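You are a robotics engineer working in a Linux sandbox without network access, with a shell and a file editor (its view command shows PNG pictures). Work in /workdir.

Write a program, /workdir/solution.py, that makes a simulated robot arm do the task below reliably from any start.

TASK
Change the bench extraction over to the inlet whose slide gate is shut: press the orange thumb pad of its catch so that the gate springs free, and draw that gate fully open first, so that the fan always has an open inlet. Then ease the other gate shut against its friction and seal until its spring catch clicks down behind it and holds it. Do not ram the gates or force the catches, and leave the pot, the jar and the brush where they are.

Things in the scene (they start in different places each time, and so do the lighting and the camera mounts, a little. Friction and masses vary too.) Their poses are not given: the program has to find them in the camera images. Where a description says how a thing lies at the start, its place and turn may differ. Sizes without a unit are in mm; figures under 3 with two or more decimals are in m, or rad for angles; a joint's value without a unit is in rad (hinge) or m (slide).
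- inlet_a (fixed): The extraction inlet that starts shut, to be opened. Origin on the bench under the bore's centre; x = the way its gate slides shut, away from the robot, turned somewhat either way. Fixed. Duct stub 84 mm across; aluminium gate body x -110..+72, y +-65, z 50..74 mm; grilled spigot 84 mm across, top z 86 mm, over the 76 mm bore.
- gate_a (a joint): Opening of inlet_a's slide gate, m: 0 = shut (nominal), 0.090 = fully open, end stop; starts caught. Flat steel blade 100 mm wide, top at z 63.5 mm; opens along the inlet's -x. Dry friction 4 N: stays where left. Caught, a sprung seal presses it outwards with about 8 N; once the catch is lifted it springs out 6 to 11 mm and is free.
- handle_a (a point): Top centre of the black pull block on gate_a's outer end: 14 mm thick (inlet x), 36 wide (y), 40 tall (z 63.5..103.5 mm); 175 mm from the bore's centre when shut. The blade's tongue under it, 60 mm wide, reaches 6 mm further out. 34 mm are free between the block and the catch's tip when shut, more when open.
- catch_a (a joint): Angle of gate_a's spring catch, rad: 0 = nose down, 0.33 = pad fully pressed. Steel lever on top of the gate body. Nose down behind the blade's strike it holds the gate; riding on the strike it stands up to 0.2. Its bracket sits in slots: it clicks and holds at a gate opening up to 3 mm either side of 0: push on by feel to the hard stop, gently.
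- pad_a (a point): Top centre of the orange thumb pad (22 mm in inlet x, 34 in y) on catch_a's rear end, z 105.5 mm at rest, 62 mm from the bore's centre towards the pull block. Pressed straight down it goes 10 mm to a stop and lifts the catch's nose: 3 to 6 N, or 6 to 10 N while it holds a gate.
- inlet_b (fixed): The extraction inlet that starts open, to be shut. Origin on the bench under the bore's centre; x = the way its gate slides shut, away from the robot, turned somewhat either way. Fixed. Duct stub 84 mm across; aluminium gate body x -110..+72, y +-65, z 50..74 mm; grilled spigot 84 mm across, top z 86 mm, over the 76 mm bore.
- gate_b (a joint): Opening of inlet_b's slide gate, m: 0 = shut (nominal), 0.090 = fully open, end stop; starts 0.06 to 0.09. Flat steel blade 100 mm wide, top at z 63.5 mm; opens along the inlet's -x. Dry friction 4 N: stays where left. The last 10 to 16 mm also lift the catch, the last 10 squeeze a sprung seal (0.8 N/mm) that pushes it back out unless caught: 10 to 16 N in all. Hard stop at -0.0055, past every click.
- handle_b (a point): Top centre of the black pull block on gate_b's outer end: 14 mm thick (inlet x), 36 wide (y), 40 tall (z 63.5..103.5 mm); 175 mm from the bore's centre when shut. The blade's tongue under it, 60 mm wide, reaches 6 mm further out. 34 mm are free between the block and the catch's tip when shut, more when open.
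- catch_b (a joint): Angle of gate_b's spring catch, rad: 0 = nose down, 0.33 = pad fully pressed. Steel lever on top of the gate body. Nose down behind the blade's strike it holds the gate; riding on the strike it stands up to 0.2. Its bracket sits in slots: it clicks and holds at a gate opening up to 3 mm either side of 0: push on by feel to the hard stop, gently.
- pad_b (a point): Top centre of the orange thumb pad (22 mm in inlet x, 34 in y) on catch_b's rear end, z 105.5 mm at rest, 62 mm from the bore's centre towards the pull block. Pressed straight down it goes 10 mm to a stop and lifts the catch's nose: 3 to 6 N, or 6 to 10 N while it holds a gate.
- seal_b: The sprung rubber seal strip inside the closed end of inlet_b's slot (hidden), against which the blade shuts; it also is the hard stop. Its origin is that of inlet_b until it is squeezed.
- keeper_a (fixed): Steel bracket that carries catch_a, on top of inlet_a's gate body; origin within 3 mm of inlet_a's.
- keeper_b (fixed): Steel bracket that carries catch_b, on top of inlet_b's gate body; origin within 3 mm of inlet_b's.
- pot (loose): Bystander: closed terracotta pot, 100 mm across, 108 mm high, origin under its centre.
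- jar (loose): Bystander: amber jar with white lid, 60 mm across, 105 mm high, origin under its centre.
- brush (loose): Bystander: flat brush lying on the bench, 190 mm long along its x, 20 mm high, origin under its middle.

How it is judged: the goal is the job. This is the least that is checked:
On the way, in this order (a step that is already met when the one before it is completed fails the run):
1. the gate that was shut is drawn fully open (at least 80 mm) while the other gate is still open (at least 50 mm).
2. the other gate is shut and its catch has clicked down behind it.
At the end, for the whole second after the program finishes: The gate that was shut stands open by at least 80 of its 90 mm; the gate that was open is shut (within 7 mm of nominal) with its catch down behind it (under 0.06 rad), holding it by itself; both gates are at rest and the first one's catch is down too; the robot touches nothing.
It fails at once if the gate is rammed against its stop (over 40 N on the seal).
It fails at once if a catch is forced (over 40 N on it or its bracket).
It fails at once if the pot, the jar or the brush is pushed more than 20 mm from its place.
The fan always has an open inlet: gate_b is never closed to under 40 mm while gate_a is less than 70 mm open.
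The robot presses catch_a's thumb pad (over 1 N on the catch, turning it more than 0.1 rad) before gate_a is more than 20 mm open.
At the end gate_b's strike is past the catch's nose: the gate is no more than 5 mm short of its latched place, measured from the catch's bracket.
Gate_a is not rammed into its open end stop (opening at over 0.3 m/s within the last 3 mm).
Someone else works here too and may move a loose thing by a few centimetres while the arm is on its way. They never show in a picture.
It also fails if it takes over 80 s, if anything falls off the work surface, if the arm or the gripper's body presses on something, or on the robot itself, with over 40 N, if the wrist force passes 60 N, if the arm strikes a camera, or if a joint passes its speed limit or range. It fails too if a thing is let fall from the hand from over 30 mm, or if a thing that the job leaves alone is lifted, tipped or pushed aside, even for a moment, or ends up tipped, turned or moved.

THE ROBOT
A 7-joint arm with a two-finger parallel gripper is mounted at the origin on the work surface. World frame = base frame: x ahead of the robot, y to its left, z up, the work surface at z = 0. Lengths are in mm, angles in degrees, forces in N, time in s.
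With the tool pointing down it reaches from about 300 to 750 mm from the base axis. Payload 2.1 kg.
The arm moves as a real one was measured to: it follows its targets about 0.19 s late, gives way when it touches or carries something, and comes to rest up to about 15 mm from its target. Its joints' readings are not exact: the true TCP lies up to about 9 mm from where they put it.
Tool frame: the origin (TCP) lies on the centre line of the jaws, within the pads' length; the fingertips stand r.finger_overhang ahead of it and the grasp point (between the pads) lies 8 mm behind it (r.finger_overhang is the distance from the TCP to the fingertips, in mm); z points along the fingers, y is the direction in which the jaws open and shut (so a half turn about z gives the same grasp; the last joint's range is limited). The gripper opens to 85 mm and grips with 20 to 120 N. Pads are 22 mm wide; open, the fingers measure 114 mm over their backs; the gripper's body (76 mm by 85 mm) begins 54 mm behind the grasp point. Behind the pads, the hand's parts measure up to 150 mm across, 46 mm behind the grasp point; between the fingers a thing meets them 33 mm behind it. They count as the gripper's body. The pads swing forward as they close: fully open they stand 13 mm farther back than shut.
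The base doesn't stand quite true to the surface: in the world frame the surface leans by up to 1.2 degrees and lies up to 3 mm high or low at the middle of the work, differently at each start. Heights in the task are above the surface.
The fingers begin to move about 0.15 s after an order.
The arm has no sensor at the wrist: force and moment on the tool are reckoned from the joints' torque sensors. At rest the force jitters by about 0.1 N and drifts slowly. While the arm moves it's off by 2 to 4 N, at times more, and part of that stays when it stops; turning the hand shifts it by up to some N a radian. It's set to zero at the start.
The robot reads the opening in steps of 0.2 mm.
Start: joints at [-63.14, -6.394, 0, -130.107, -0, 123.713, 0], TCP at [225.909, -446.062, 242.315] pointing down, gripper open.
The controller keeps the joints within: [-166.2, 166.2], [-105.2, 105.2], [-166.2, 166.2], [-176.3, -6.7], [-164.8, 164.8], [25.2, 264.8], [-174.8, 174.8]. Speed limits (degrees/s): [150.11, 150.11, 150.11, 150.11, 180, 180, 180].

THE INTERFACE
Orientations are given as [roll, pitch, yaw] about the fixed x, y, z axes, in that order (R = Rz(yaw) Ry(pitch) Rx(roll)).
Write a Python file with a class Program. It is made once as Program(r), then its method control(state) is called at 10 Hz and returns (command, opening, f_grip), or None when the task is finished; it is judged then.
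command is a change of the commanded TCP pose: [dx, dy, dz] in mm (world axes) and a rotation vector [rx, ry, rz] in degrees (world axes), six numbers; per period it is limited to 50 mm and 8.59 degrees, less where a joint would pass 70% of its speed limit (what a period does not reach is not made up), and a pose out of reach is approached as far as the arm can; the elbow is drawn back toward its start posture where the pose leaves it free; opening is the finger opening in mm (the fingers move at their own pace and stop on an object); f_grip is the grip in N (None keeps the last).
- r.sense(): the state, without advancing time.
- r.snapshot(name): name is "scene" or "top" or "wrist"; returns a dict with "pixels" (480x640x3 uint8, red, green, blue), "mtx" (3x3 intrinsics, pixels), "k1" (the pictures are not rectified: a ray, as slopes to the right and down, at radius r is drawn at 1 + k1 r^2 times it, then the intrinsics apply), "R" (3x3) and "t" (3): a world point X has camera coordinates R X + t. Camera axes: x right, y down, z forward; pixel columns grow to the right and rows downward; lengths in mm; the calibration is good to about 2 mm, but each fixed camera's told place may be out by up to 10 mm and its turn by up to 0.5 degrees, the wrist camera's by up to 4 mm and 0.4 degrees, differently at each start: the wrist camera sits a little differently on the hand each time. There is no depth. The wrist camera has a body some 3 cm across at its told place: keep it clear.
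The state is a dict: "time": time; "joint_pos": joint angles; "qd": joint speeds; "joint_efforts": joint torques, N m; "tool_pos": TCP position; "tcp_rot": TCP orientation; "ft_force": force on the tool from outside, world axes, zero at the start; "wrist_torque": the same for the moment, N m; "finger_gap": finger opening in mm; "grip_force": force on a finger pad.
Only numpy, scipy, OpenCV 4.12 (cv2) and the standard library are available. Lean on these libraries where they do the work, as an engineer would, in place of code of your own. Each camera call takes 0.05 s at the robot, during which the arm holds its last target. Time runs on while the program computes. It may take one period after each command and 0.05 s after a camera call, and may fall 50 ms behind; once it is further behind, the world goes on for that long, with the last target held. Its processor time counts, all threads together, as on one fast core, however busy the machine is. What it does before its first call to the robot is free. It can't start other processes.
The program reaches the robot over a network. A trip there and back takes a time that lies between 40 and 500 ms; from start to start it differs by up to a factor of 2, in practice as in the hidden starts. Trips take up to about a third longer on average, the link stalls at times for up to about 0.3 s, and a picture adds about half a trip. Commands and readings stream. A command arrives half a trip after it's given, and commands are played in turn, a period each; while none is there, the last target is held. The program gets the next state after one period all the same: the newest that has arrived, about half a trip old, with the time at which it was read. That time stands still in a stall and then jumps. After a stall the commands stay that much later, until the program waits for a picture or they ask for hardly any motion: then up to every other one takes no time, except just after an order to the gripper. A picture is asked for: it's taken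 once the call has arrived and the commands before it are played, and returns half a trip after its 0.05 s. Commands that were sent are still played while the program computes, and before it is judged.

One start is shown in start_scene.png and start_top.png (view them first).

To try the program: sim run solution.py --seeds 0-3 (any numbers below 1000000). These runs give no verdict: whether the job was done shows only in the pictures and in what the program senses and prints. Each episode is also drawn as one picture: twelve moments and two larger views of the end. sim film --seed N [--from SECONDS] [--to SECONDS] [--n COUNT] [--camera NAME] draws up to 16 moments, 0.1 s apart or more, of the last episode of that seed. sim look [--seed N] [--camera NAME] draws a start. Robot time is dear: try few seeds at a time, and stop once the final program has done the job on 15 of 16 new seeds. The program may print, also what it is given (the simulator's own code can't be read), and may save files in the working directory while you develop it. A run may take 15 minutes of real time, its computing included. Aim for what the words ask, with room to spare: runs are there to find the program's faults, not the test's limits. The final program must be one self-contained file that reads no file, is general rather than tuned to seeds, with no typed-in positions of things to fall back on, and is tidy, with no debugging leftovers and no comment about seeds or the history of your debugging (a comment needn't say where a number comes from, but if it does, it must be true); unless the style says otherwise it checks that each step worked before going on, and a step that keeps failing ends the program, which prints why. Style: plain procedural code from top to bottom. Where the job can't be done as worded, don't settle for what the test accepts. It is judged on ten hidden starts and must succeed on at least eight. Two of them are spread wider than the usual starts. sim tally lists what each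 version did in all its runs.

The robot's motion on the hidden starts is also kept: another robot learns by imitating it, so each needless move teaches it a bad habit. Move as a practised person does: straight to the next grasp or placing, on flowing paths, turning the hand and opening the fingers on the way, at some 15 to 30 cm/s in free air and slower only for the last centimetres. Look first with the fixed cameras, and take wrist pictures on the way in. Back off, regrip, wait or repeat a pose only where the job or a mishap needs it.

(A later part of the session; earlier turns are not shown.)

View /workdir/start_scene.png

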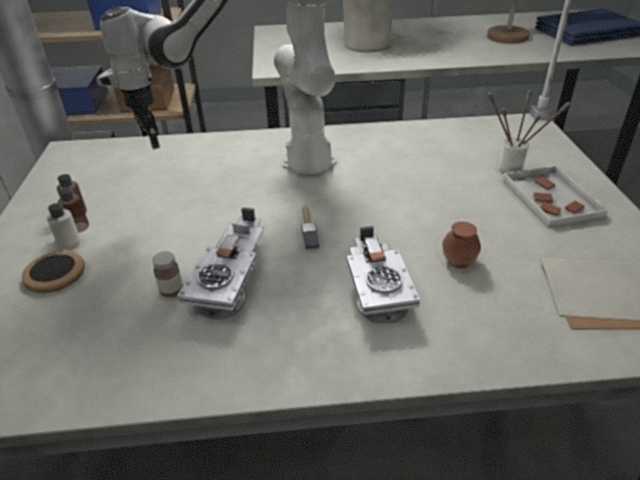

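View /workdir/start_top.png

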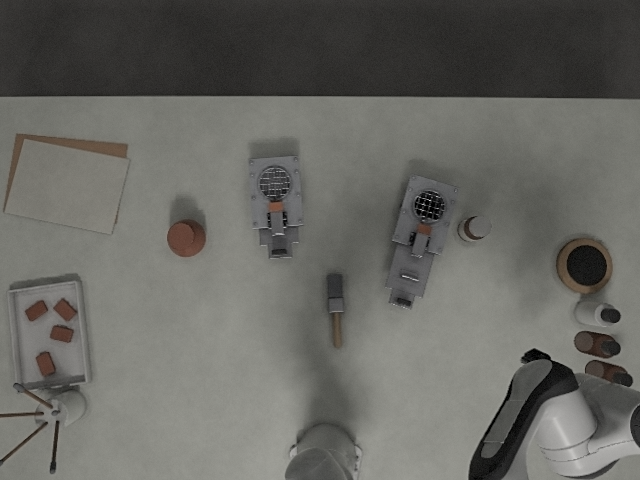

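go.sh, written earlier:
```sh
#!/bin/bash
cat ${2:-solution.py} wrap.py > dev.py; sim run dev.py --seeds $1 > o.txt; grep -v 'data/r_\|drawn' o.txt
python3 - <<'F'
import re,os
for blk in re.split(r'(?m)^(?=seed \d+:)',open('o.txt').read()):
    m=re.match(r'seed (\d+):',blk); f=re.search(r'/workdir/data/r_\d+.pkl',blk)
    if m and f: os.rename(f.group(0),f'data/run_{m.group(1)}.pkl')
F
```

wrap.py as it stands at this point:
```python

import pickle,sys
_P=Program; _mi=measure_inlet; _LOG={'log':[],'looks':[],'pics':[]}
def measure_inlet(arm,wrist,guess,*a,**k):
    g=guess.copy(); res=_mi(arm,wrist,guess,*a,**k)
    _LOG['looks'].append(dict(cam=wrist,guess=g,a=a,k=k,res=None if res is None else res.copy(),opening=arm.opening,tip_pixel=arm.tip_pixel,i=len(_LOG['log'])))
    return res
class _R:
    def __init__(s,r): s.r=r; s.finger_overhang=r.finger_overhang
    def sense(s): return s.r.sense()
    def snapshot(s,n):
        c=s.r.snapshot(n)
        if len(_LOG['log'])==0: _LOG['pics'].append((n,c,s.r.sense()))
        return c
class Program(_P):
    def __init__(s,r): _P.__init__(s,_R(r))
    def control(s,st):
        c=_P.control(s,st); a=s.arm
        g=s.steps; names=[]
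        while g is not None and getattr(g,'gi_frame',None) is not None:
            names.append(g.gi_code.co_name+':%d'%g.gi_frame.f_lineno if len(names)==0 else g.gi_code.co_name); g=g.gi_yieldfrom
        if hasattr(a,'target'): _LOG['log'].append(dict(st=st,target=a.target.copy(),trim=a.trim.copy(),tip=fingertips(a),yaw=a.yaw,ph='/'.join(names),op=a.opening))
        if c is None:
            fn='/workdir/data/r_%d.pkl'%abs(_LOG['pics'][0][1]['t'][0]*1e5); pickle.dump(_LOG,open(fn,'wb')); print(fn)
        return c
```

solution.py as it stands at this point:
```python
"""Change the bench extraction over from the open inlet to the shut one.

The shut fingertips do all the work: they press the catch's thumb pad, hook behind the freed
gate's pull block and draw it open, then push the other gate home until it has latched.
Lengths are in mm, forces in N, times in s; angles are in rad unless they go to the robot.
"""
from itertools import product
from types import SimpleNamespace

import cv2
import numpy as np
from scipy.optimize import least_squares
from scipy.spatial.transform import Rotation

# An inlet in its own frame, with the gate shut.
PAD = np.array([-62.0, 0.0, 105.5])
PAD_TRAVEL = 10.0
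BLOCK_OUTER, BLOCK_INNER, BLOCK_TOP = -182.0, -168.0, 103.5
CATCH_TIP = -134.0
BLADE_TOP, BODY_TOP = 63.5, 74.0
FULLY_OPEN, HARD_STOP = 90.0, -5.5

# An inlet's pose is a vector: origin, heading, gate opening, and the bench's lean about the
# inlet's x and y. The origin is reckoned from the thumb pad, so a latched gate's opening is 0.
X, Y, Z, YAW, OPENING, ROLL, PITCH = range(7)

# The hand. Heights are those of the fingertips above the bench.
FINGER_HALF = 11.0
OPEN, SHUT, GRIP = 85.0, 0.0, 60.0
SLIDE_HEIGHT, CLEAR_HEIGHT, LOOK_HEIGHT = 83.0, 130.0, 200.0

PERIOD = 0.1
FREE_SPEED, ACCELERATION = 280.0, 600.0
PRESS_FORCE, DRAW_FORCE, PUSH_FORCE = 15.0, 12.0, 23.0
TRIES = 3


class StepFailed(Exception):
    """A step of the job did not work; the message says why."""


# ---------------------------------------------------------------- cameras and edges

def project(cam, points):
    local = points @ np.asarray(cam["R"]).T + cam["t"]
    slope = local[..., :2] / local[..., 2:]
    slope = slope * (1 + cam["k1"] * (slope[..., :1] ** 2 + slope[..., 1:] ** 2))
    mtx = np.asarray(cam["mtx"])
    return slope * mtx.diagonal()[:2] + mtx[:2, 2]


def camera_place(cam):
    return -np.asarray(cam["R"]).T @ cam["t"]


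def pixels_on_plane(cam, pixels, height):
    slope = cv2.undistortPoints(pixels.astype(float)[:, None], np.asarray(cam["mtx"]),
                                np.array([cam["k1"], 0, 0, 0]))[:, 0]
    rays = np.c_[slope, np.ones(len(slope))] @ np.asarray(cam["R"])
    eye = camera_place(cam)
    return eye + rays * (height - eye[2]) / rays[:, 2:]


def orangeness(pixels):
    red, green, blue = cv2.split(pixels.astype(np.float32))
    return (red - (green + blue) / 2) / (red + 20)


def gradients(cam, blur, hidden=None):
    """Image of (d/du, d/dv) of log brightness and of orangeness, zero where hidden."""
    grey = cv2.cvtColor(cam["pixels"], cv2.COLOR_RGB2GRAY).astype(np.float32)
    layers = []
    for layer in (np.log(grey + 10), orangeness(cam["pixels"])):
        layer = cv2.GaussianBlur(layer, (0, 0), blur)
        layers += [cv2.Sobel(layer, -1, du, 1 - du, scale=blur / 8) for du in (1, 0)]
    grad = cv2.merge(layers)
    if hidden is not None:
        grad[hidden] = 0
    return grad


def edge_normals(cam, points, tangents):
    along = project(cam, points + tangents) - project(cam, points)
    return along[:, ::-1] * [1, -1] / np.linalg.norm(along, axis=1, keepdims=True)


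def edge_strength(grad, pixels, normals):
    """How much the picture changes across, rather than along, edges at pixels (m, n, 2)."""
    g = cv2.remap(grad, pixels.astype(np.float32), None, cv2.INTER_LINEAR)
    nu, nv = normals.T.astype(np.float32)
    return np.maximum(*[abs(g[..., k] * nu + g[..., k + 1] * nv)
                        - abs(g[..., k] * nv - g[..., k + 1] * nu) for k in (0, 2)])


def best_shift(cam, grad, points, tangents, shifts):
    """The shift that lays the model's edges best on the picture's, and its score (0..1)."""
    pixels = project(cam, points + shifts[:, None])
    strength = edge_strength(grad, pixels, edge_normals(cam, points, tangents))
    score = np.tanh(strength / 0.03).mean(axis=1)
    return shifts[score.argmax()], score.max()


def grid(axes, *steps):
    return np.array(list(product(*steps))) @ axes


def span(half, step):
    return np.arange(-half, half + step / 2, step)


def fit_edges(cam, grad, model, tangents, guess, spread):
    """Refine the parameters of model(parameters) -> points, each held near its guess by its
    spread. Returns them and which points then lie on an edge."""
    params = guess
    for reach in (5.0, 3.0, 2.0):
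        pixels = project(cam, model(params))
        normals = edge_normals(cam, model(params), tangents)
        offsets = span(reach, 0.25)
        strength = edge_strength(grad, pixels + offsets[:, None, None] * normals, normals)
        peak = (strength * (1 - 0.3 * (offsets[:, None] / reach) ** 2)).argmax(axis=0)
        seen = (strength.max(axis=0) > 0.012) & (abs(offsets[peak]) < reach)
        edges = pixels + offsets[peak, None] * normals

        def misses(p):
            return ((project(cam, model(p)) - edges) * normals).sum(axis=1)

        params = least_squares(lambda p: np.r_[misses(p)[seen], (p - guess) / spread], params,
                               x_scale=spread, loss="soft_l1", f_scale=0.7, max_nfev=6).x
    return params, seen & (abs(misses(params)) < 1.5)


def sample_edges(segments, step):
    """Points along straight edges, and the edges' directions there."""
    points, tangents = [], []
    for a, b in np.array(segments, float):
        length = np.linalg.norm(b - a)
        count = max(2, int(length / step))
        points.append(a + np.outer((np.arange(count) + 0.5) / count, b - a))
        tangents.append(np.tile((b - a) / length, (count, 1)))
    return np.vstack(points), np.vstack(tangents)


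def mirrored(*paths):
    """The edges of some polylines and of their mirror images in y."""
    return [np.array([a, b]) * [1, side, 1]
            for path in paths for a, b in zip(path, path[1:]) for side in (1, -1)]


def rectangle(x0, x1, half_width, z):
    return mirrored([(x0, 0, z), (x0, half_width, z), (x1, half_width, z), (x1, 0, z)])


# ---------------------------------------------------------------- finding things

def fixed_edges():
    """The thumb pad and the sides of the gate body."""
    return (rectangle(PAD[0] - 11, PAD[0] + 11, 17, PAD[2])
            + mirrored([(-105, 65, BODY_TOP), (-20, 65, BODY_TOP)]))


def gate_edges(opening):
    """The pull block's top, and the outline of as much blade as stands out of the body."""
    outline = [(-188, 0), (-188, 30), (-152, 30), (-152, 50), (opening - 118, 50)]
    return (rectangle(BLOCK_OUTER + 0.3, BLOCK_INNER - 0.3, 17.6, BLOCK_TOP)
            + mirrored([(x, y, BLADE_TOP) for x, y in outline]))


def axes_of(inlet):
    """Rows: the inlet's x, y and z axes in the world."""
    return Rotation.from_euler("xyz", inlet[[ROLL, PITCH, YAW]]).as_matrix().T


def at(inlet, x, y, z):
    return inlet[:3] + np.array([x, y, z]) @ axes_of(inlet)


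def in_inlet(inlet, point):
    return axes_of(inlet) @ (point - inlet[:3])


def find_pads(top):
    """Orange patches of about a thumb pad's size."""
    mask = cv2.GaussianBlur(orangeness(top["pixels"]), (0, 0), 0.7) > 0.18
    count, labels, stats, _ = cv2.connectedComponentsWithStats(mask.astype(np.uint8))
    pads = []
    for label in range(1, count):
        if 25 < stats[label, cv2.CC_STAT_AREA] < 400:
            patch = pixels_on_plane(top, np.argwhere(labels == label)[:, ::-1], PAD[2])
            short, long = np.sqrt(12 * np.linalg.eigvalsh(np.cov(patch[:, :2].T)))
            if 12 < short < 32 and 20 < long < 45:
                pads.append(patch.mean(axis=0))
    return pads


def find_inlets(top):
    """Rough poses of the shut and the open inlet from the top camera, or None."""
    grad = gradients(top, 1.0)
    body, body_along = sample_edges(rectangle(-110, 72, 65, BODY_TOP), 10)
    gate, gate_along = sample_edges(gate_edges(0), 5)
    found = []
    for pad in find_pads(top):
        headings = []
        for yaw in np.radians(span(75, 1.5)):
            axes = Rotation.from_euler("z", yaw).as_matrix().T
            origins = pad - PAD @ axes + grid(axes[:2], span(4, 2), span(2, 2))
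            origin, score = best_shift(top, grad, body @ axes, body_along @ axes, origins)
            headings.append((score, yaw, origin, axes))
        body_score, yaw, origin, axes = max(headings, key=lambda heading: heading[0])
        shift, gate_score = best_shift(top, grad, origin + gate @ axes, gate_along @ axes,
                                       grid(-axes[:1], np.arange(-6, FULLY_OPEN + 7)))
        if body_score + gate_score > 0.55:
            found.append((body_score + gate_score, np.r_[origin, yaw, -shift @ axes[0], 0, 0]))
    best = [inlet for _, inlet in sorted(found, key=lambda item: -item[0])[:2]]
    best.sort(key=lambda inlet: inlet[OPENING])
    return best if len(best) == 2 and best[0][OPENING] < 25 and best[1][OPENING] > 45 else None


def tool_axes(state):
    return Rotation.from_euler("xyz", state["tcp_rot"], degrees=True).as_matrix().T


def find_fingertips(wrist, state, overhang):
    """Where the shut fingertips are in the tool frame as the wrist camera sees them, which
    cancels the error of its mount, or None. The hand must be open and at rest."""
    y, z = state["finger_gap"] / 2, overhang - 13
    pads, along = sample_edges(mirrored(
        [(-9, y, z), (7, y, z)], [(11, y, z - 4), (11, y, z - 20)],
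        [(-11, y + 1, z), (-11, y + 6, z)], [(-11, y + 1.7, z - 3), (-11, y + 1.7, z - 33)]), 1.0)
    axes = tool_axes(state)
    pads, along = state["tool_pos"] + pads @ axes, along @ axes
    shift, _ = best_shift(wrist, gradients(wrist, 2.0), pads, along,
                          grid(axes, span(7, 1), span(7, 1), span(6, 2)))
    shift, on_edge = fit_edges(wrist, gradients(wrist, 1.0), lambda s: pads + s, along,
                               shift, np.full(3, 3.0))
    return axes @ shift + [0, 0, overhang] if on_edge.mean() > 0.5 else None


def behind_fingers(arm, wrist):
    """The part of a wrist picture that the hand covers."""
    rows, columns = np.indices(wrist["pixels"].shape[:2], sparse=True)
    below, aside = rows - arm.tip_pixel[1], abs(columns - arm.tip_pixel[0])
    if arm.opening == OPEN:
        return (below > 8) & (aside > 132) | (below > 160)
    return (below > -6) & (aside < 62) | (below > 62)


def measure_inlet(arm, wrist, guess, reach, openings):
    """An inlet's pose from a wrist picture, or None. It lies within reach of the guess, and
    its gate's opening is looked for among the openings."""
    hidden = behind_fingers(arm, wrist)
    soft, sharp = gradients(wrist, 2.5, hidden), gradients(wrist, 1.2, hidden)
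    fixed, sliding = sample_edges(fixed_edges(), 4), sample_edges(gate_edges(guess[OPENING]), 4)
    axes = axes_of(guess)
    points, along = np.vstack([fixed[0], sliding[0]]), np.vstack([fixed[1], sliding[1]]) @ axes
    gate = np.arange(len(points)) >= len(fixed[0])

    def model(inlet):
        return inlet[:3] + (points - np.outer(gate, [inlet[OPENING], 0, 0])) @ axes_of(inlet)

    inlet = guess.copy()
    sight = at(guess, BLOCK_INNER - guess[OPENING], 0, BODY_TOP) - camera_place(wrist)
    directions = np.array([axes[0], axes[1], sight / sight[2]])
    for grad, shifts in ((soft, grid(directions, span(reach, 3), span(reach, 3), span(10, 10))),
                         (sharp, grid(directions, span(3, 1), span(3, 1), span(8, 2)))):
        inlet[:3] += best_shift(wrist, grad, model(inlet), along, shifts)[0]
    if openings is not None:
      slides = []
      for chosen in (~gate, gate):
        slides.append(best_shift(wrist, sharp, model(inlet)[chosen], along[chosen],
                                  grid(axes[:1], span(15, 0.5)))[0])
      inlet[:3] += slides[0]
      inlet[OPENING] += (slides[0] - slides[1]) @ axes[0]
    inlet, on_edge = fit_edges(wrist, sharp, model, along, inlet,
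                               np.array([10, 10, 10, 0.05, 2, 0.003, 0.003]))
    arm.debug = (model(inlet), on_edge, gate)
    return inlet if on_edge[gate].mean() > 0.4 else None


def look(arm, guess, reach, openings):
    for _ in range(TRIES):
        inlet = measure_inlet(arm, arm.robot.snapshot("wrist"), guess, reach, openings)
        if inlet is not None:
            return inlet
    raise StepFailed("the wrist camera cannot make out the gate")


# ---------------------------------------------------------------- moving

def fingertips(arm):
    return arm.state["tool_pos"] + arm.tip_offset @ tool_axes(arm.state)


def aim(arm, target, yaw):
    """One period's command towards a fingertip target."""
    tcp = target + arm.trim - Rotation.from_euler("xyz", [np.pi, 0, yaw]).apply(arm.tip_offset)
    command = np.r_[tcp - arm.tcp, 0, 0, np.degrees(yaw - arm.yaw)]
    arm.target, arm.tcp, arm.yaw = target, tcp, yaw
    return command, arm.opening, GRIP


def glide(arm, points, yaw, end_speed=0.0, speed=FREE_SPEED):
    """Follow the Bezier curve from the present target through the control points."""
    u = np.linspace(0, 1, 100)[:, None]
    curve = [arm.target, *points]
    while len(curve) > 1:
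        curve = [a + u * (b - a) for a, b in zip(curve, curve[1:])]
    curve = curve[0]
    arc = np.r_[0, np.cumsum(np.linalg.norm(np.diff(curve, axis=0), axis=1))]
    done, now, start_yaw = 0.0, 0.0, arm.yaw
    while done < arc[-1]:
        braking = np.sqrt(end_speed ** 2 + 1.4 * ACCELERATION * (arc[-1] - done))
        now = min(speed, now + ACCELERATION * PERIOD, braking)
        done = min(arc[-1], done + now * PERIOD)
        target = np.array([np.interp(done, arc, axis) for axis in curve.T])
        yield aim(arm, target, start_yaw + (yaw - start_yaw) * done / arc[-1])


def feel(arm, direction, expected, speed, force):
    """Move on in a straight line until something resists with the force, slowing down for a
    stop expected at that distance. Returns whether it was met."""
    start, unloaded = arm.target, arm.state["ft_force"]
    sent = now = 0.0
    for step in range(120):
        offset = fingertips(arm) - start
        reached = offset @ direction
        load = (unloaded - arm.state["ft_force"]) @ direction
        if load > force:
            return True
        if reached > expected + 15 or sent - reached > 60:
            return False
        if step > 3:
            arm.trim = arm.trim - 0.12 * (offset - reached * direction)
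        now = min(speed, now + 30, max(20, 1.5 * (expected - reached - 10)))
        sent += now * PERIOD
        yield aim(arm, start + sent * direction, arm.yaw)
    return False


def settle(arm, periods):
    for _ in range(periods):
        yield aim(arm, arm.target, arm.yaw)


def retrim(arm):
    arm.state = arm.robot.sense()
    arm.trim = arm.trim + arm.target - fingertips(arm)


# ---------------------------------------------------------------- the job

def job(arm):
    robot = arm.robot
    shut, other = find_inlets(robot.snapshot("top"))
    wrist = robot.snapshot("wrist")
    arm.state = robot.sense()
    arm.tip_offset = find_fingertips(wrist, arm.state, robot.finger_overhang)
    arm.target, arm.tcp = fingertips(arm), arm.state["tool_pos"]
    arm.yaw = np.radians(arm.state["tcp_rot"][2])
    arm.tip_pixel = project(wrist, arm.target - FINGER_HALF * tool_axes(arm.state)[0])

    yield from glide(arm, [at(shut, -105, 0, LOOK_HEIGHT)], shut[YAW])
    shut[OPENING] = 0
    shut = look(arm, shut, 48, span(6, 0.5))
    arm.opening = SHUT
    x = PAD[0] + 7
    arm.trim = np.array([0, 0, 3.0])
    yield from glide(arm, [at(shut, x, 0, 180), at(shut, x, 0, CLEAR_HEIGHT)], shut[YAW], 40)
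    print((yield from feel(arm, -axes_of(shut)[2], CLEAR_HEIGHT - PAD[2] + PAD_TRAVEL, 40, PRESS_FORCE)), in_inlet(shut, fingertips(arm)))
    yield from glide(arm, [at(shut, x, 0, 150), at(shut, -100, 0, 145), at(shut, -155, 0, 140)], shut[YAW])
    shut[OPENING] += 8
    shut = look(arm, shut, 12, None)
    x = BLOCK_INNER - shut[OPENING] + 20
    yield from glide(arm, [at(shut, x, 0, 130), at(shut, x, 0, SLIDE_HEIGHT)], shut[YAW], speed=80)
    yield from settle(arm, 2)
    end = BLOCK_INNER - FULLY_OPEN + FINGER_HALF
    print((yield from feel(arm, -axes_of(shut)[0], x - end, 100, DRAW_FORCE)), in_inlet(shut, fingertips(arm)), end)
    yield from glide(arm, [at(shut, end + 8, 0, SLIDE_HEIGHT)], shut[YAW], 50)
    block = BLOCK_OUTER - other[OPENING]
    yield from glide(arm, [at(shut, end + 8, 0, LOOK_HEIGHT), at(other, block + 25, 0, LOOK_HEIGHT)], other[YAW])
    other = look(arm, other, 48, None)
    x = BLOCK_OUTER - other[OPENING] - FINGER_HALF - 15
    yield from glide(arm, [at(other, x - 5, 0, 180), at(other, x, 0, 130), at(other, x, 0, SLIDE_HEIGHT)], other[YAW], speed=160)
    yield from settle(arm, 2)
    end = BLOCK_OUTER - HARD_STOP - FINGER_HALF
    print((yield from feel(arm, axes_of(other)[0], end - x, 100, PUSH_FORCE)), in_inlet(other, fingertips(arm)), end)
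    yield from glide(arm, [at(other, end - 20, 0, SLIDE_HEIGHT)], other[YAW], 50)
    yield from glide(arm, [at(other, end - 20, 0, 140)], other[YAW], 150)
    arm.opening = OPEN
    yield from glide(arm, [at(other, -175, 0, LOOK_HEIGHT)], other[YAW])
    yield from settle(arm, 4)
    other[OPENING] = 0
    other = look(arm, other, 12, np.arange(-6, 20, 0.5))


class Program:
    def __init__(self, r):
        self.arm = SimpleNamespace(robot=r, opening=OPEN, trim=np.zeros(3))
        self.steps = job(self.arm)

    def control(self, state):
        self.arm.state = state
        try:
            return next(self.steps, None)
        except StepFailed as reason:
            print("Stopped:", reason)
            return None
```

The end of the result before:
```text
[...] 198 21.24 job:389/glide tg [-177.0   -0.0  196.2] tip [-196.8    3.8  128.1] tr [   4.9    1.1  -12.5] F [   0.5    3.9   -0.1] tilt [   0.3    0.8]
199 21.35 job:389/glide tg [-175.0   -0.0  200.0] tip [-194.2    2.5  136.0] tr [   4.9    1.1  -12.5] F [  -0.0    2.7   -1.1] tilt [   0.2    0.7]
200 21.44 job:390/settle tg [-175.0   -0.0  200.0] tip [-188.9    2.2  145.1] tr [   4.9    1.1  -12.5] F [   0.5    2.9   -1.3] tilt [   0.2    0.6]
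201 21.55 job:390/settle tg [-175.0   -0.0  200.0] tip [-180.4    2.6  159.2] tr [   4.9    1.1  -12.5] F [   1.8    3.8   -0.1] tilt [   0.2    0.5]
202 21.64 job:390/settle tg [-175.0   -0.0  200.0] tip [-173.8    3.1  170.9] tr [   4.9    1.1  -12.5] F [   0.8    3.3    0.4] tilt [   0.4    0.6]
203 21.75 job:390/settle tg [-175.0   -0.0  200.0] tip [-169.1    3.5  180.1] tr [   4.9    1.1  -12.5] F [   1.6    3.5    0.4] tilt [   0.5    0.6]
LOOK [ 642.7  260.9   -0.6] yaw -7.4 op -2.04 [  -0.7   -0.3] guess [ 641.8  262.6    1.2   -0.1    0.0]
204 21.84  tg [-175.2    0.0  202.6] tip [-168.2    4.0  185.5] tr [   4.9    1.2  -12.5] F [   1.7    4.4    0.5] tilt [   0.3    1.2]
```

```bash
cd /workdir; grep drawn o.txt; sim film --seed 1 --from 4 --to 22 --n 16
```

```text
seed 1 drawn, picture: /workdir/pics/film_16_1.png
picture: /workdir/pics/part_0_1.png
```

View /workdir/pics/film_16_1.png

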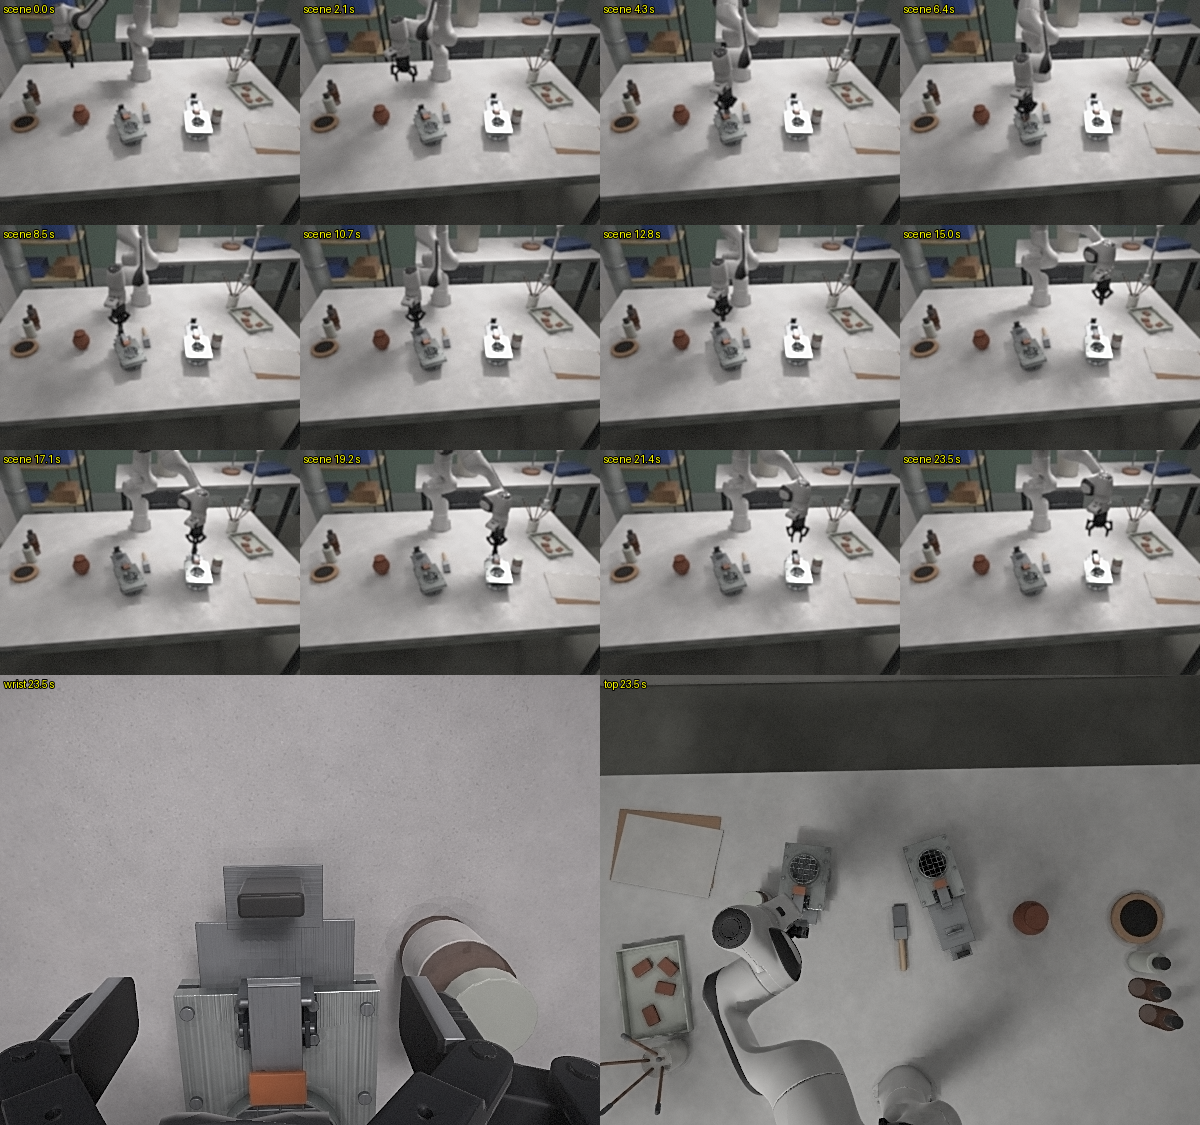

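```bash
cd /workdir; python3 - <<'E'
s=open('solution.py').read()
def rep(a,b):
    global s
    assert s.count(a)>=1,a
    s=s.replace(a,b)
a=s.index("def measure_inlet(")
s=s[:a]+'''def measure_inlet(arm, wrist, guess, reach):
    """An inlet's pose from a wrist picture, or None; it lies within reach of the guess. Shut
    fingers hide the thumb pad: then the gate alone is located and the opening stays as guessed."""
    hidden = behind_fingers(arm, wrist)
    soft, sharp = gradients(wrist, 2.5, hidden), gradients(wrist, 1.2, hidden)
    fixed, sliding = sample_edges(fixed_edges(), 4), sample_edges(gate_edges(guess[OPENING]), 4)
    axes = axes_of(guess)
    points, along = np.vstack([fixed[0], sliding[0]]), np.vstack([fixed[1], sliding[1]]) @ axes
    gate = np.arange(len(points)) >= len(fixed[0])
    pad = points[:, 2] == PAD[2]

    def model(inlet):
        return inlet[:3] + (points - np.outer(gate, [inlet[OPENING], 0, 0])) @ axes_of(inlet)

    inlet = guess.copy()
    sight = at(guess, BLOCK_INNER - guess[OPENING], 0, BODY_TOP) - camera_place(wrist)
    directions = np.array([axes[0], axes[1], sight / sight[2]])
    for grad, shifts in ((soft, grid(directions, span(reach, 3), span(reach, 3), span(10, 10))),
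                         (sharp, grid(directions, span(3, 1), span(3, 1), span(8, 2)))):
        inlet[:3] += best_shift(wrist, grad, model(inlet), along, shifts)[0]
    if arm.opening == OPEN:
        inlet[:3] += best_shift(wrist, sharp, model(inlet)[pad], along[pad],
                                grid(axes[:1], span(15, 0.5)))[0]
        slides = inlet[OPENING] - np.arange(-8, FULLY_OPEN + 8, 0.5)
        inlet[OPENING] -= best_shift(wrist, sharp, model(inlet)[gate], along[gate],
                                     grid(axes[:1], slides))[0] @ axes[0]
    inlet, on_edge = fit_edges(wrist, sharp, model, along, inlet,
                               np.array([10, 10, 10, 0.05, 5, 0.003, 0.003]))
    arm.debug = (model(inlet), on_edge, gate, pad)
    seen = on_edge[gate].mean() > 0.45 and (arm.opening == SHUT or on_edge[pad].mean() > 0.5)
    return inlet if seen else None


def look(arm, guess, reach):
    for _ in range(TRIES):
        inlet = measure_inlet(arm, arm.robot.snapshot("wrist"), guess, reach)
        if inlet is not None:
            arm.state = arm.robot.sense()
            return inlet
    raise StepFailed("the wrist camera cannot make out the gate")


# ---------------------------------------------------------------- moving

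def fingertips(arm):
    return arm.state["tool_pos"] + arm.tip_offset @ tool_axes(arm.state)


def aim(arm, target, yaw):
    """One period's command towards a target for the fingertips."""
    tcp = target + arm.trim - Rotation.from_euler("xyz", [np.pi, 0, yaw]).apply(arm.tip_offset)
    command = np.r_[tcp - arm.tcp, 0, 0, np.degrees(yaw - arm.yaw)]
    arm.velocity = (target - arm.target) / PERIOD
    arm.target, arm.tcp, arm.yaw = target, tcp, yaw
    return command, arm.opening, GRIP


def glide(arm, points, yaw, end_speed=0.0, speed=FREE_SPEED):
    """Follow the Bezier curve from the present target with these control points."""
    u = np.linspace(0, 1, 100)[:, None]
    curve = [arm.target, *points]
    while len(curve) > 1:
        curve = [a + u * (b - a) for a, b in zip(curve, curve[1:])]
    curve = curve[0]
    arc = np.r_[0, np.cumsum(np.linalg.norm(np.diff(curve, axis=0), axis=1))]
    now = max(0.0, arm.velocity @ (curve[1] - curve[0]) / (arc[1] + 1e-9))
    marks = [0.0]
    while marks[-1] <= arc[-1]:
        braking = np.sqrt(end_speed ** 2 + 1.2 * ACCELERATION * (arc[-1] - marks[-1]))
        now = min(speed, now + ACCELERATION * PERIOD, max(braking, 20))
        marks.append(marks[-1] + now * PERIOD)
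    start_yaw = arm.yaw
    for share in np.array(marks[1:]) / marks[-1]:
        target = np.array([np.interp(share * arc[-1], arc, axis) for axis in curve.T])
        yield aim(arm, target, start_yaw + (yaw - start_yaw) * share)


def line_up(arm, inlet, x, lag):
    """Sink to just above the inlet's top parts at x on its centre line, trimming out the arm's
    sideways error once it has had lag periods to catch up. Returns whether it is lined up."""
    up = axes_of(inlet)[2]
    height = in_inlet(inlet, arm.target)[2]
    for period in range(40):
        miss = fingertips(arm) - at(inlet, x, 0, 0)
        miss -= (miss @ up) * up
        if period >= lag:
            arm.trim = arm.trim - 0.16 * miss
            ahead, aside, _ = abs(axes_of(inlet) @ miss)
            if height == HOVER_HEIGHT and ahead < 5 and aside < 7:
                return True
        height = max(HOVER_HEIGHT, height - SINK_SPEED * PERIOD)
        yield aim(arm, at(inlet, x, 0, height), arm.yaw)
    return False


def feel(arm, direction, stop, speed, force):
    """Move on in a straight line until something resists with the force, slowing down for a
    stop expected at that point. Returns whether the force was met. The arm is soft: under load
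    its target runs some 2 mm per newton ahead of the fingertips."""
    unloaded, now = arm.state["ft_force"], max(0.0, arm.velocity @ direction)
    read_at = None
    for _ in range(100):
        load = (unloaded - arm.state["ft_force"]) @ direction
        to_go = (stop - fingertips(arm)) @ direction
        if load > force:
            return True
        if to_go < -15 or (arm.target - fingertips(arm)) @ direction > 2.5 * force + 0.5 * now + 15:
            return False
        creep = np.clip(15 + 3 * (force - load), 20, 36)
        now = min(speed, now + 40, max(creep, 1.8 * (to_go - 20)))
        stalled, read_at = arm.state["time"] == read_at, arm.state["time"]
        yield aim(arm, arm.target + direction * (0 if stalled else now * PERIOD), arm.yaw)
    return False


def survey(arm, inlet):
    """Rise with the fingers opening to where the pad and the pull block both show, and look."""
    x, y, _ = in_inlet(inlet, arm.target)
    if in_inlet(inlet, arm.target)[2] < HOVER_HEIGHT:
        yield from glide(arm, [at(inlet, x, y, HOVER_HEIGHT)], inlet[YAW], FREE_SPEED)
    arm.opening = OPEN
    wide = inlet[OPENING] > 25
    view = at(inlet, -170, 0, LOOK_HEIGHT + 60) if wide else at(inlet, -135, 0, LOOK_HEIGHT)
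    yield from glide(arm, [at(inlet, x, y, LOOK_HEIGHT - 30), view], inlet[YAW])
    for _ in range(15):
        if np.linalg.norm(fingertips(arm) - view) < 35 and arm.state["finger_gap"] > OPEN - 25:
            break
        yield aim(arm, view, arm.yaw)
    return look(arm, inlet, 12)


# ---------------------------------------------------------------- the job

def look_round(arm):
    """Find both inlets from above and the fingertips in the wrist camera, before moving."""
    for _ in range(TRIES):
        inlets = find_inlets(arm.robot.snapshot("top"))
        if inlets is not None:
            break
    else:
        raise StepFailed("the top camera does not show one shut and one open inlet")
    for _ in range(TRIES):
        wrist = arm.robot.snapshot("wrist")
        arm.state = arm.robot.sense()
        arm.tip_offset = find_fingertips(wrist, arm.state, arm.robot.finger_overhang)
        if arm.tip_offset is not None:
            break
    else:
        raise StepFailed("the wrist camera cannot make out the fingers")
    arm.target, arm.tcp = fingertips(arm), arm.state["tool_pos"]
    arm.yaw = np.radians(arm.state["tcp_rot"][2])
    arm.tip_pixel = project(wrist, arm.target - FINGER_HALF * tool_axes(arm.state)[0])
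    return inlets


def free_gate(arm, inlet):
    """Press the thumb pad until the gate springs out. Ends above the gap behind the block."""
    inlet[OPENING] = 0
    yield from glide(arm, [at(inlet, -100, 0, LOOK_HEIGHT)], inlet[YAW], 60)
    inlet = look(arm, inlet, 48)
    for attempt in range(TRIES):
        # The pad tilts as it sinks: press its far half, for the longer lever.
        x = PAD[0] + 7
        arm.opening = SHUT
        yield from glide(arm, [at(inlet, x, 0, 185), at(inlet, x, 0, 150)], inlet[YAW], SINK_SPEED)
        if (yield from line_up(arm, inlet, x, 4)):
            yield from feel(arm, -axes_of(inlet)[2], at(inlet, x, 0, PAD[2] - PAD_TRAVEL),
                            SINK_SPEED, PRESS_FORCE + 3 * attempt)
        arm.trim = np.zeros(3)
        yield from glide(arm, [at(inlet, x, 0, 150), at(inlet, x - 30, 0, 145),
                               at(inlet, BLOCK_INNER - SPRING_OUT + HOOK_GAP, 0, 140)], inlet[YAW])
        sprung = inlet.copy()
        sprung[OPENING] = SPRING_OUT
        sprung = look(arm, sprung, 12)
        # Keep the newer sighting of the gate, but its opening as measured from the pad.
        opening = BLOCK_INNER - in_inlet(inlet, at(sprung, BLOCK_INNER - sprung[OPENING], 0, BLOCK_TOP))[0]
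        sprung[:3] += (opening - sprung[OPENING]) * axes_of(sprung)[0]
        sprung[OPENING] = opening
        if opening > LATCHED:
            print(f"The catch let go: the gate sprang out {opening:.1f} mm.")
            return sprung
        inlet = yield from survey(arm, inlet)
    raise StepFailed("the shut gate does not spring free when its pad is pressed")


def draw_gate(arm, inlet):
    """Hook the fingertips behind the pull block and draw the gate to its end stop."""
    end = BLOCK_INNER - FULLY_OPEN + FINGER_HALF
    for attempt in range(TRIES):
        x = BLOCK_INNER - inlet[OPENING] + HOOK_GAP
        if attempt:
            arm.opening = SHUT
            yield from glide(arm, [at(inlet, x, 0, 185), at(inlet, x, 0, 150)], inlet[YAW], SINK_SPEED)
        if (yield from line_up(arm, inlet, x, 4 if attempt else 1)):
            yield from glide(arm, [at(inlet, x, 0, DRAW_HEIGHT)], inlet[YAW], speed=80)
            stopped = yield from feel(arm, -axes_of(inlet)[0], at(inlet, end, 0, DRAW_HEIGHT),
                                      SLIDE_SPEED, DRAW_FORCE + 3 * attempt)
            x, _, z = in_inlet(inlet, fingertips(arm))
            opening = BLOCK_INNER + FINGER_HALF - x
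            arm.trim = np.zeros(3)
            yield from glide(arm, [at(inlet, x + 12, 0, max(z, DRAW_HEIGHT))], inlet[YAW], 60)
            if stopped and abs(opening - FULLY_OPEN) < 7:
                print(f"The gate is drawn open to its stop, at {opening:.0f} mm.")
                return
        inlet[OPENING] = FULLY_OPEN / 2
        inlet = yield from survey(arm, inlet)
        if inlet[OPENING] > FULLY_OPEN - 4:
            return
    raise StepFailed("the freed gate cannot be drawn fully open, so the other one stays open")


def shut_gate(arm, inlet):
    """Push the gate by its pull block to the hard stop and see that the catch holds it."""
    above = np.r_[arm.target[:2], max(arm.target[2], LOOK_HEIGHT)]
    view = at(inlet, BLOCK_OUTER - inlet[OPENING] + 25, 0, LOOK_HEIGHT)
    yield from glide(arm, [above, above, view], inlet[YAW], 60)
    arm.opening = SHUT
    inlet = look(arm, inlet, 48)
    end = BLOCK_OUTER - HARD_STOP - FINGER_HALF
    for attempt in range(TRIES):
        x = BLOCK_OUTER - inlet[OPENING] - FINGER_HALF - 18
        arm.opening = SHUT
        yield from glide(arm, [at(inlet, x - 5, 0, 180), at(inlet, x, 0, 130),
                               at(inlet, x, 0, PUSH_HEIGHT)], inlet[YAW], speed=170)
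        yield from feel(arm, axes_of(inlet)[0], at(inlet, end, 0, PUSH_HEIGHT),
                        SLIDE_SPEED, PUSH_FORCE + 2 * attempt)
        x = in_inlet(inlet, fingertips(arm))[0]
        inlet[OPENING] = max(0, BLOCK_OUTER - FINGER_HALF - x)
        yield from glide(arm, [at(inlet, x - 22, 0, PUSH_HEIGHT + 4)], inlet[YAW], 60)
        inlet = yield from survey(arm, inlet)
        if inlet[OPENING] < LATCHED:
            print(f"The other gate is shut and latched, {inlet[OPENING]:.1f} mm from its catch.")
            return
    raise StepFailed("the open gate does not latch when pushed shut")


def job(arm):
    try:
        shut_inlet, open_inlet = look_round(arm)
        shut_inlet = yield from free_gate(arm, shut_inlet)
        yield from draw_gate(arm, shut_inlet)
        yield from shut_gate(arm, open_inlet)
    except StepFailed as reason:
        print(f"Stopped: {reason}.")


class Program:
    def __init__(self, r):
        self.arm = SimpleNamespace(robot=r, opening=OPEN, trim=np.zeros(3), velocity=np.zeros(3))
        self.steps = job(self.arm)

    def control(self, state):
        self.arm.state = state
        return next(self.steps, None)
'''
rep('''CATCH_TIP = -134.0
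''','')
rep('''FULLY_OPEN, HARD_STOP = 90.0, -5.5
''','''FULLY_OPEN, HARD_STOP = 90.0, -5.5
SPRING_OUT = 8.5  # how far a freed gate typically springs
LATCHED = 3.5  # a gate open by less than this is held by its catch
''')
rep('''SLIDE_HEIGHT, CLEAR_HEIGHT, LOOK_HEIGHT = 83.0, 130.0, 200.0''','''PUSH_HEIGHT, DRAW_HEIGHT, HOVER_HEIGHT, LOOK_HEIGHT = 83.0, 88.0, 120.0, 200.0
HOOK_GAP = 20.0  # from the pull block to the middle of the gap behind it''')
rep('''FREE_SPEED, ACCELERATION = 280.0, 600.0
PRESS_FORCE, DRAW_FORCE, PUSH_FORCE = 15.0, 12.0, 23.0''','''FREE_SPEED, SLIDE_SPEED, SINK_SPEED, ACCELERATION = 280.0, 100.0, 55.0, 600.0
PRESS_FORCE, DRAW_FORCE, PUSH_FORCE = 13.0, 11.0, 22.0''')
open('solution.py','w').write(s)
w=open('wrap.py').read().replace("g.gi_code.co_name+':%d'%g.gi_frame.f_lineno if len(names)==0 else g.gi_code.co_name","g.gi_code.co_name[:5]").replace("'/'.join(names)","'/'.join(names[1:])")
open('wrap.py','w').write(w)
E
cat > summ.py <<'E'
from solution import *
import pickle,sys,itertools
np.set_printoptions(linewidth=220,formatter={'float':'{:5.1f}'.format})
for s in sys.argv[1:]:
    L=pickle.load(open(f'data/run_{s}.pkl','rb')); I=None; rows=[]
    for i,e in enumerate(L['log']):
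        for k in L['looks']:
            if k['i']==i and k['res'] is not None: I=k['res']
        if I is not None: A=axes_of(I); rows.append((e['ph'],e['st']['time'],in_inlet(I,e['tip']),in_inlet(I,e['target']),A@e['trim'],A@e['st']['ft_force']))
    print('seed',s,'T %.1f'%rows[-1][1],'snap %.2f'%(L['pics'][1][2]['time']-L['pics'][0][2]['time']),' | '.join('None' if k['res'] is None else '%s y%.0f op%.1f'%(k['res'][:3]-k['guess'][:3],np.degrees(k['res'][3]),k['res'][4]) for k in L['looks']))
    def cross(name,z):
        for a,b in zip(rows,rows[1:]):
            if b[0].startswith(name) and a[2][2]>z>=b[2][2]: return b
    for name,z in (('free_',108),('draw_',108),('draw_',98),('shut_',104)):
        b=cross(name,z)
        if b:
            x0=-55 if name=='free_' else [r for r in rows if r[0].startswith(name) and r[3][2]<122][0][3][0]
            print('   ',name,z,'miss',b[2][:2]-[x0,0],'trim',b[4][:2],end=';')
    print()
    for ph,g in itertools.groupby(rows,key=lambda r:r[0]):
        g=list(g)
        if 'feel' in ph or 'line' in ph: print('     ',ph,len(g),'end',g[-1][2],'F',g[-1][5],'zmin %.0f'%min(r[2][2] for r in g))
E
./go.sh 2-5; python3 summ.py 2 3 4 5
```

```text
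seed 2: ran (20.96 s, 0.11 s of it while the program computed)
  peaks (forces smoothed over 0.04 s; joint_speed as a share of its limit): {'wrist_N': 26.18, 'joint_speed': 0.28}
  printed:
    The catch let go: the gate sprang out 11.8 mm.
    The other gate is shut and latched, 0.5 mm from its catch.
seed 3: ran (20.08 s, 0.22 s of it while the program computed)
  peaks (forces smoothed over 0.04 s; joint_speed as a share of its limit): {'wrist_N': 28.27, 'joint_speed': 0.26}
  printed:
    The catch let go: the gate sprang out 5.9 mm.
    The other gate is shut and latched, 0.7 mm from its catch.
seed 4: ran (21.52 s, 0.17 s of it while the program computed)
  peaks (forces smoothed over 0.04 s; joint_speed as a share of its limit): {'wrist_N': 27.4, 'joint_speed': 0.29}
  printed:
    The catch let go: the gate sprang out 10.5 mm.
    The other gate is shut and latched, -0.0 mm from its catch.
seed 5: ran (20.17 s, 0.17 s of it while the program computed)
  peaks (forces smoothed over 0.04 s; joint_speed as a share of its limit): {'wrist_N': 25.32, 'joint_speed': 0.25}
  printed:
    The catch let go: the gate sprang out 10.8 mm.
    The other gate is shut and latched, 0.7 mm from its catch.
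4 run
seed 2 T 19.3 snap 0.30 [ -1.0 -10.7  -3.5] y-34 op1.2 | [ -2.9   2.6   0.3] y-33 op7.7 | [ -3.9 -12.3  -9.8] y-5 op79.9 | [ -1.8  -0.9   4.7] y-5 op0.5
    free_ 108 miss [  1.1  -2.0] trim [  5.2   5.4];    draw_ 108 miss [ -4.2  -5.0] trim [ -4.0  -0.6];    draw_ 98 miss [ -4.4  -5.2] trim [ -4.0  -0.6];    shut_ 104 miss [-60.4   0.5] trim [  0.0   0.0];
      free_/line_ 9 end [-60.0  -4.6 126.6] F [  0.2   0.0   0.5] zmin 127
      free_/feel 14 end [-51.0  -2.0  98.4] F [  0.0  -1.9   4.5] zmin 98
      draw_/line_ 4 end [-149.8   0.6 134.0] F [ -0.0   0.1   0.5] zmin 134
      draw_/feel 21 end [-246.4  -0.6  84.5] F [  9.5  -0.1  -1.2] zmin 84
      shut_/feel 30 end [-189.9  -0.9  85.7] F [-21.2   0.3   7.9] zmin 81
seed 3 T 18.3 snap 0.30 [ -3.0  -5.8  -4.4] y3 op0.5 | [  3.3   3.1  -1.9] y3 op9.0 | [  9.1   0.2  -1.0] y16 op91.5 | [ -1.6  -3.2   3.0] y15 op0.7
    free_ 108 miss [ -1.1   0.9] trim [  3.8  -1.7];    draw_ 108 miss [ -1.1   1.4] trim [  1.2   2.4];    draw_ 98 miss [ -1.7   2.1] trim [  1.2   2.4];    shut_ 104 miss [-69.8  -1.3] trim [  0.0   0.0];
      free_/line_ 7 end [-60.5   2.6 134.8] F [ -1.4   0.3  -0.5] zmin 135
      free_/feel 13 end [-53.2   1.0  99.8] F [ -1.0   0.8   4.9] zmin 100
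      draw_/line_ 5 end [-158.8  -2.9 137.9] F [ -1.2  -1.1  -0.5] zmin 138
      draw_/feel 20 end [-249.0   2.7  83.8] F [  9.9   0.3  -9.4] zmin 82
      shut_/feel 31 end [-191.1  -3.3  85.9] F [-22.4  -1.5   8.4] zmin 81
seed 4 T 19.9 snap 0.33 [ 12.8  -9.2  -4.2] y-6 op0.4 | [ -2.1   0.8   0.8] y-6 op8.4 | [  6.5 -10.4  -1.3] y-27 op66.9 | [  1.5  -4.6   0.4] y-28 op-0.0
    free_ 108 miss [  3.0  -1.2] trim [ 10.2   3.3];    draw_ 108 miss [ -5.1  -2.4] trim [ -3.2   1.2];    draw_ 98 miss [ -5.3  -2.5] trim [ -3.2   1.2];    shut_ 104 miss [-47.2  -1.2] trim [  0.0   0.0];
      free_/line_ 11 end [-60.6  -2.7 124.0] F [  2.5   0.8   1.2] zmin 124
      free_/feel 18 end [-47.9  -1.0  92.4] F [  1.2  -1.3  12.4] zmin 92
      draw_/line_ 4 end [-152.0  -2.3 134.1] F [  3.7  -0.3   0.6] zmin 134
      draw_/feel 20 end [-246.8   1.3  83.9] F [ 12.4   1.1  -4.2] zmin 83
      shut_/feel 29 end [-185.2  -4.0  84.5] F [-20.3  -0.8   8.7] zmin 81
seed 5 T 18.6 snap 0.38 [  0.6  -9.3  -7.3] y-5 op0.6 | [ -2.6   2.8  -1.7] y-5 op8.3 | [  2.2  -1.8  -0.7] y-11 op84.0 | [  1.9  -3.1   1.3] y-12 op0.7
    free_ 108 miss [ -1.6  -0.1] trim [  4.8  -2.0];    draw_ 108 miss [ -4.7   1.0] trim [ -1.9   2.1];    draw_ 98 miss [ -4.8   1.5] trim [ -1.9   2.1];    shut_ 104 miss [-64.5  -4.3] trim [  0.0   0.0];
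      free_/line_ 8 end [-60.3   2.6 131.6] F [ -0.5  -2.5   1.6] zmin 132
      free_/feel 14 end [-53.2  -0.0  97.7] F [ -0.1  -0.9   4.9] zmin 98
      draw_/line_ 4 end [-154.1  -3.1 136.8] F [ -0.2  -2.1   0.1] zmin 137
      draw_/feel 20 end [-245.4   2.1  84.4] F [ 10.1   0.1  -6.0] zmin 84
      shut_/feel 31 end [-187.0  -7.5  84.6] F [-20.3  -5.8   8.2] zmin 81
```

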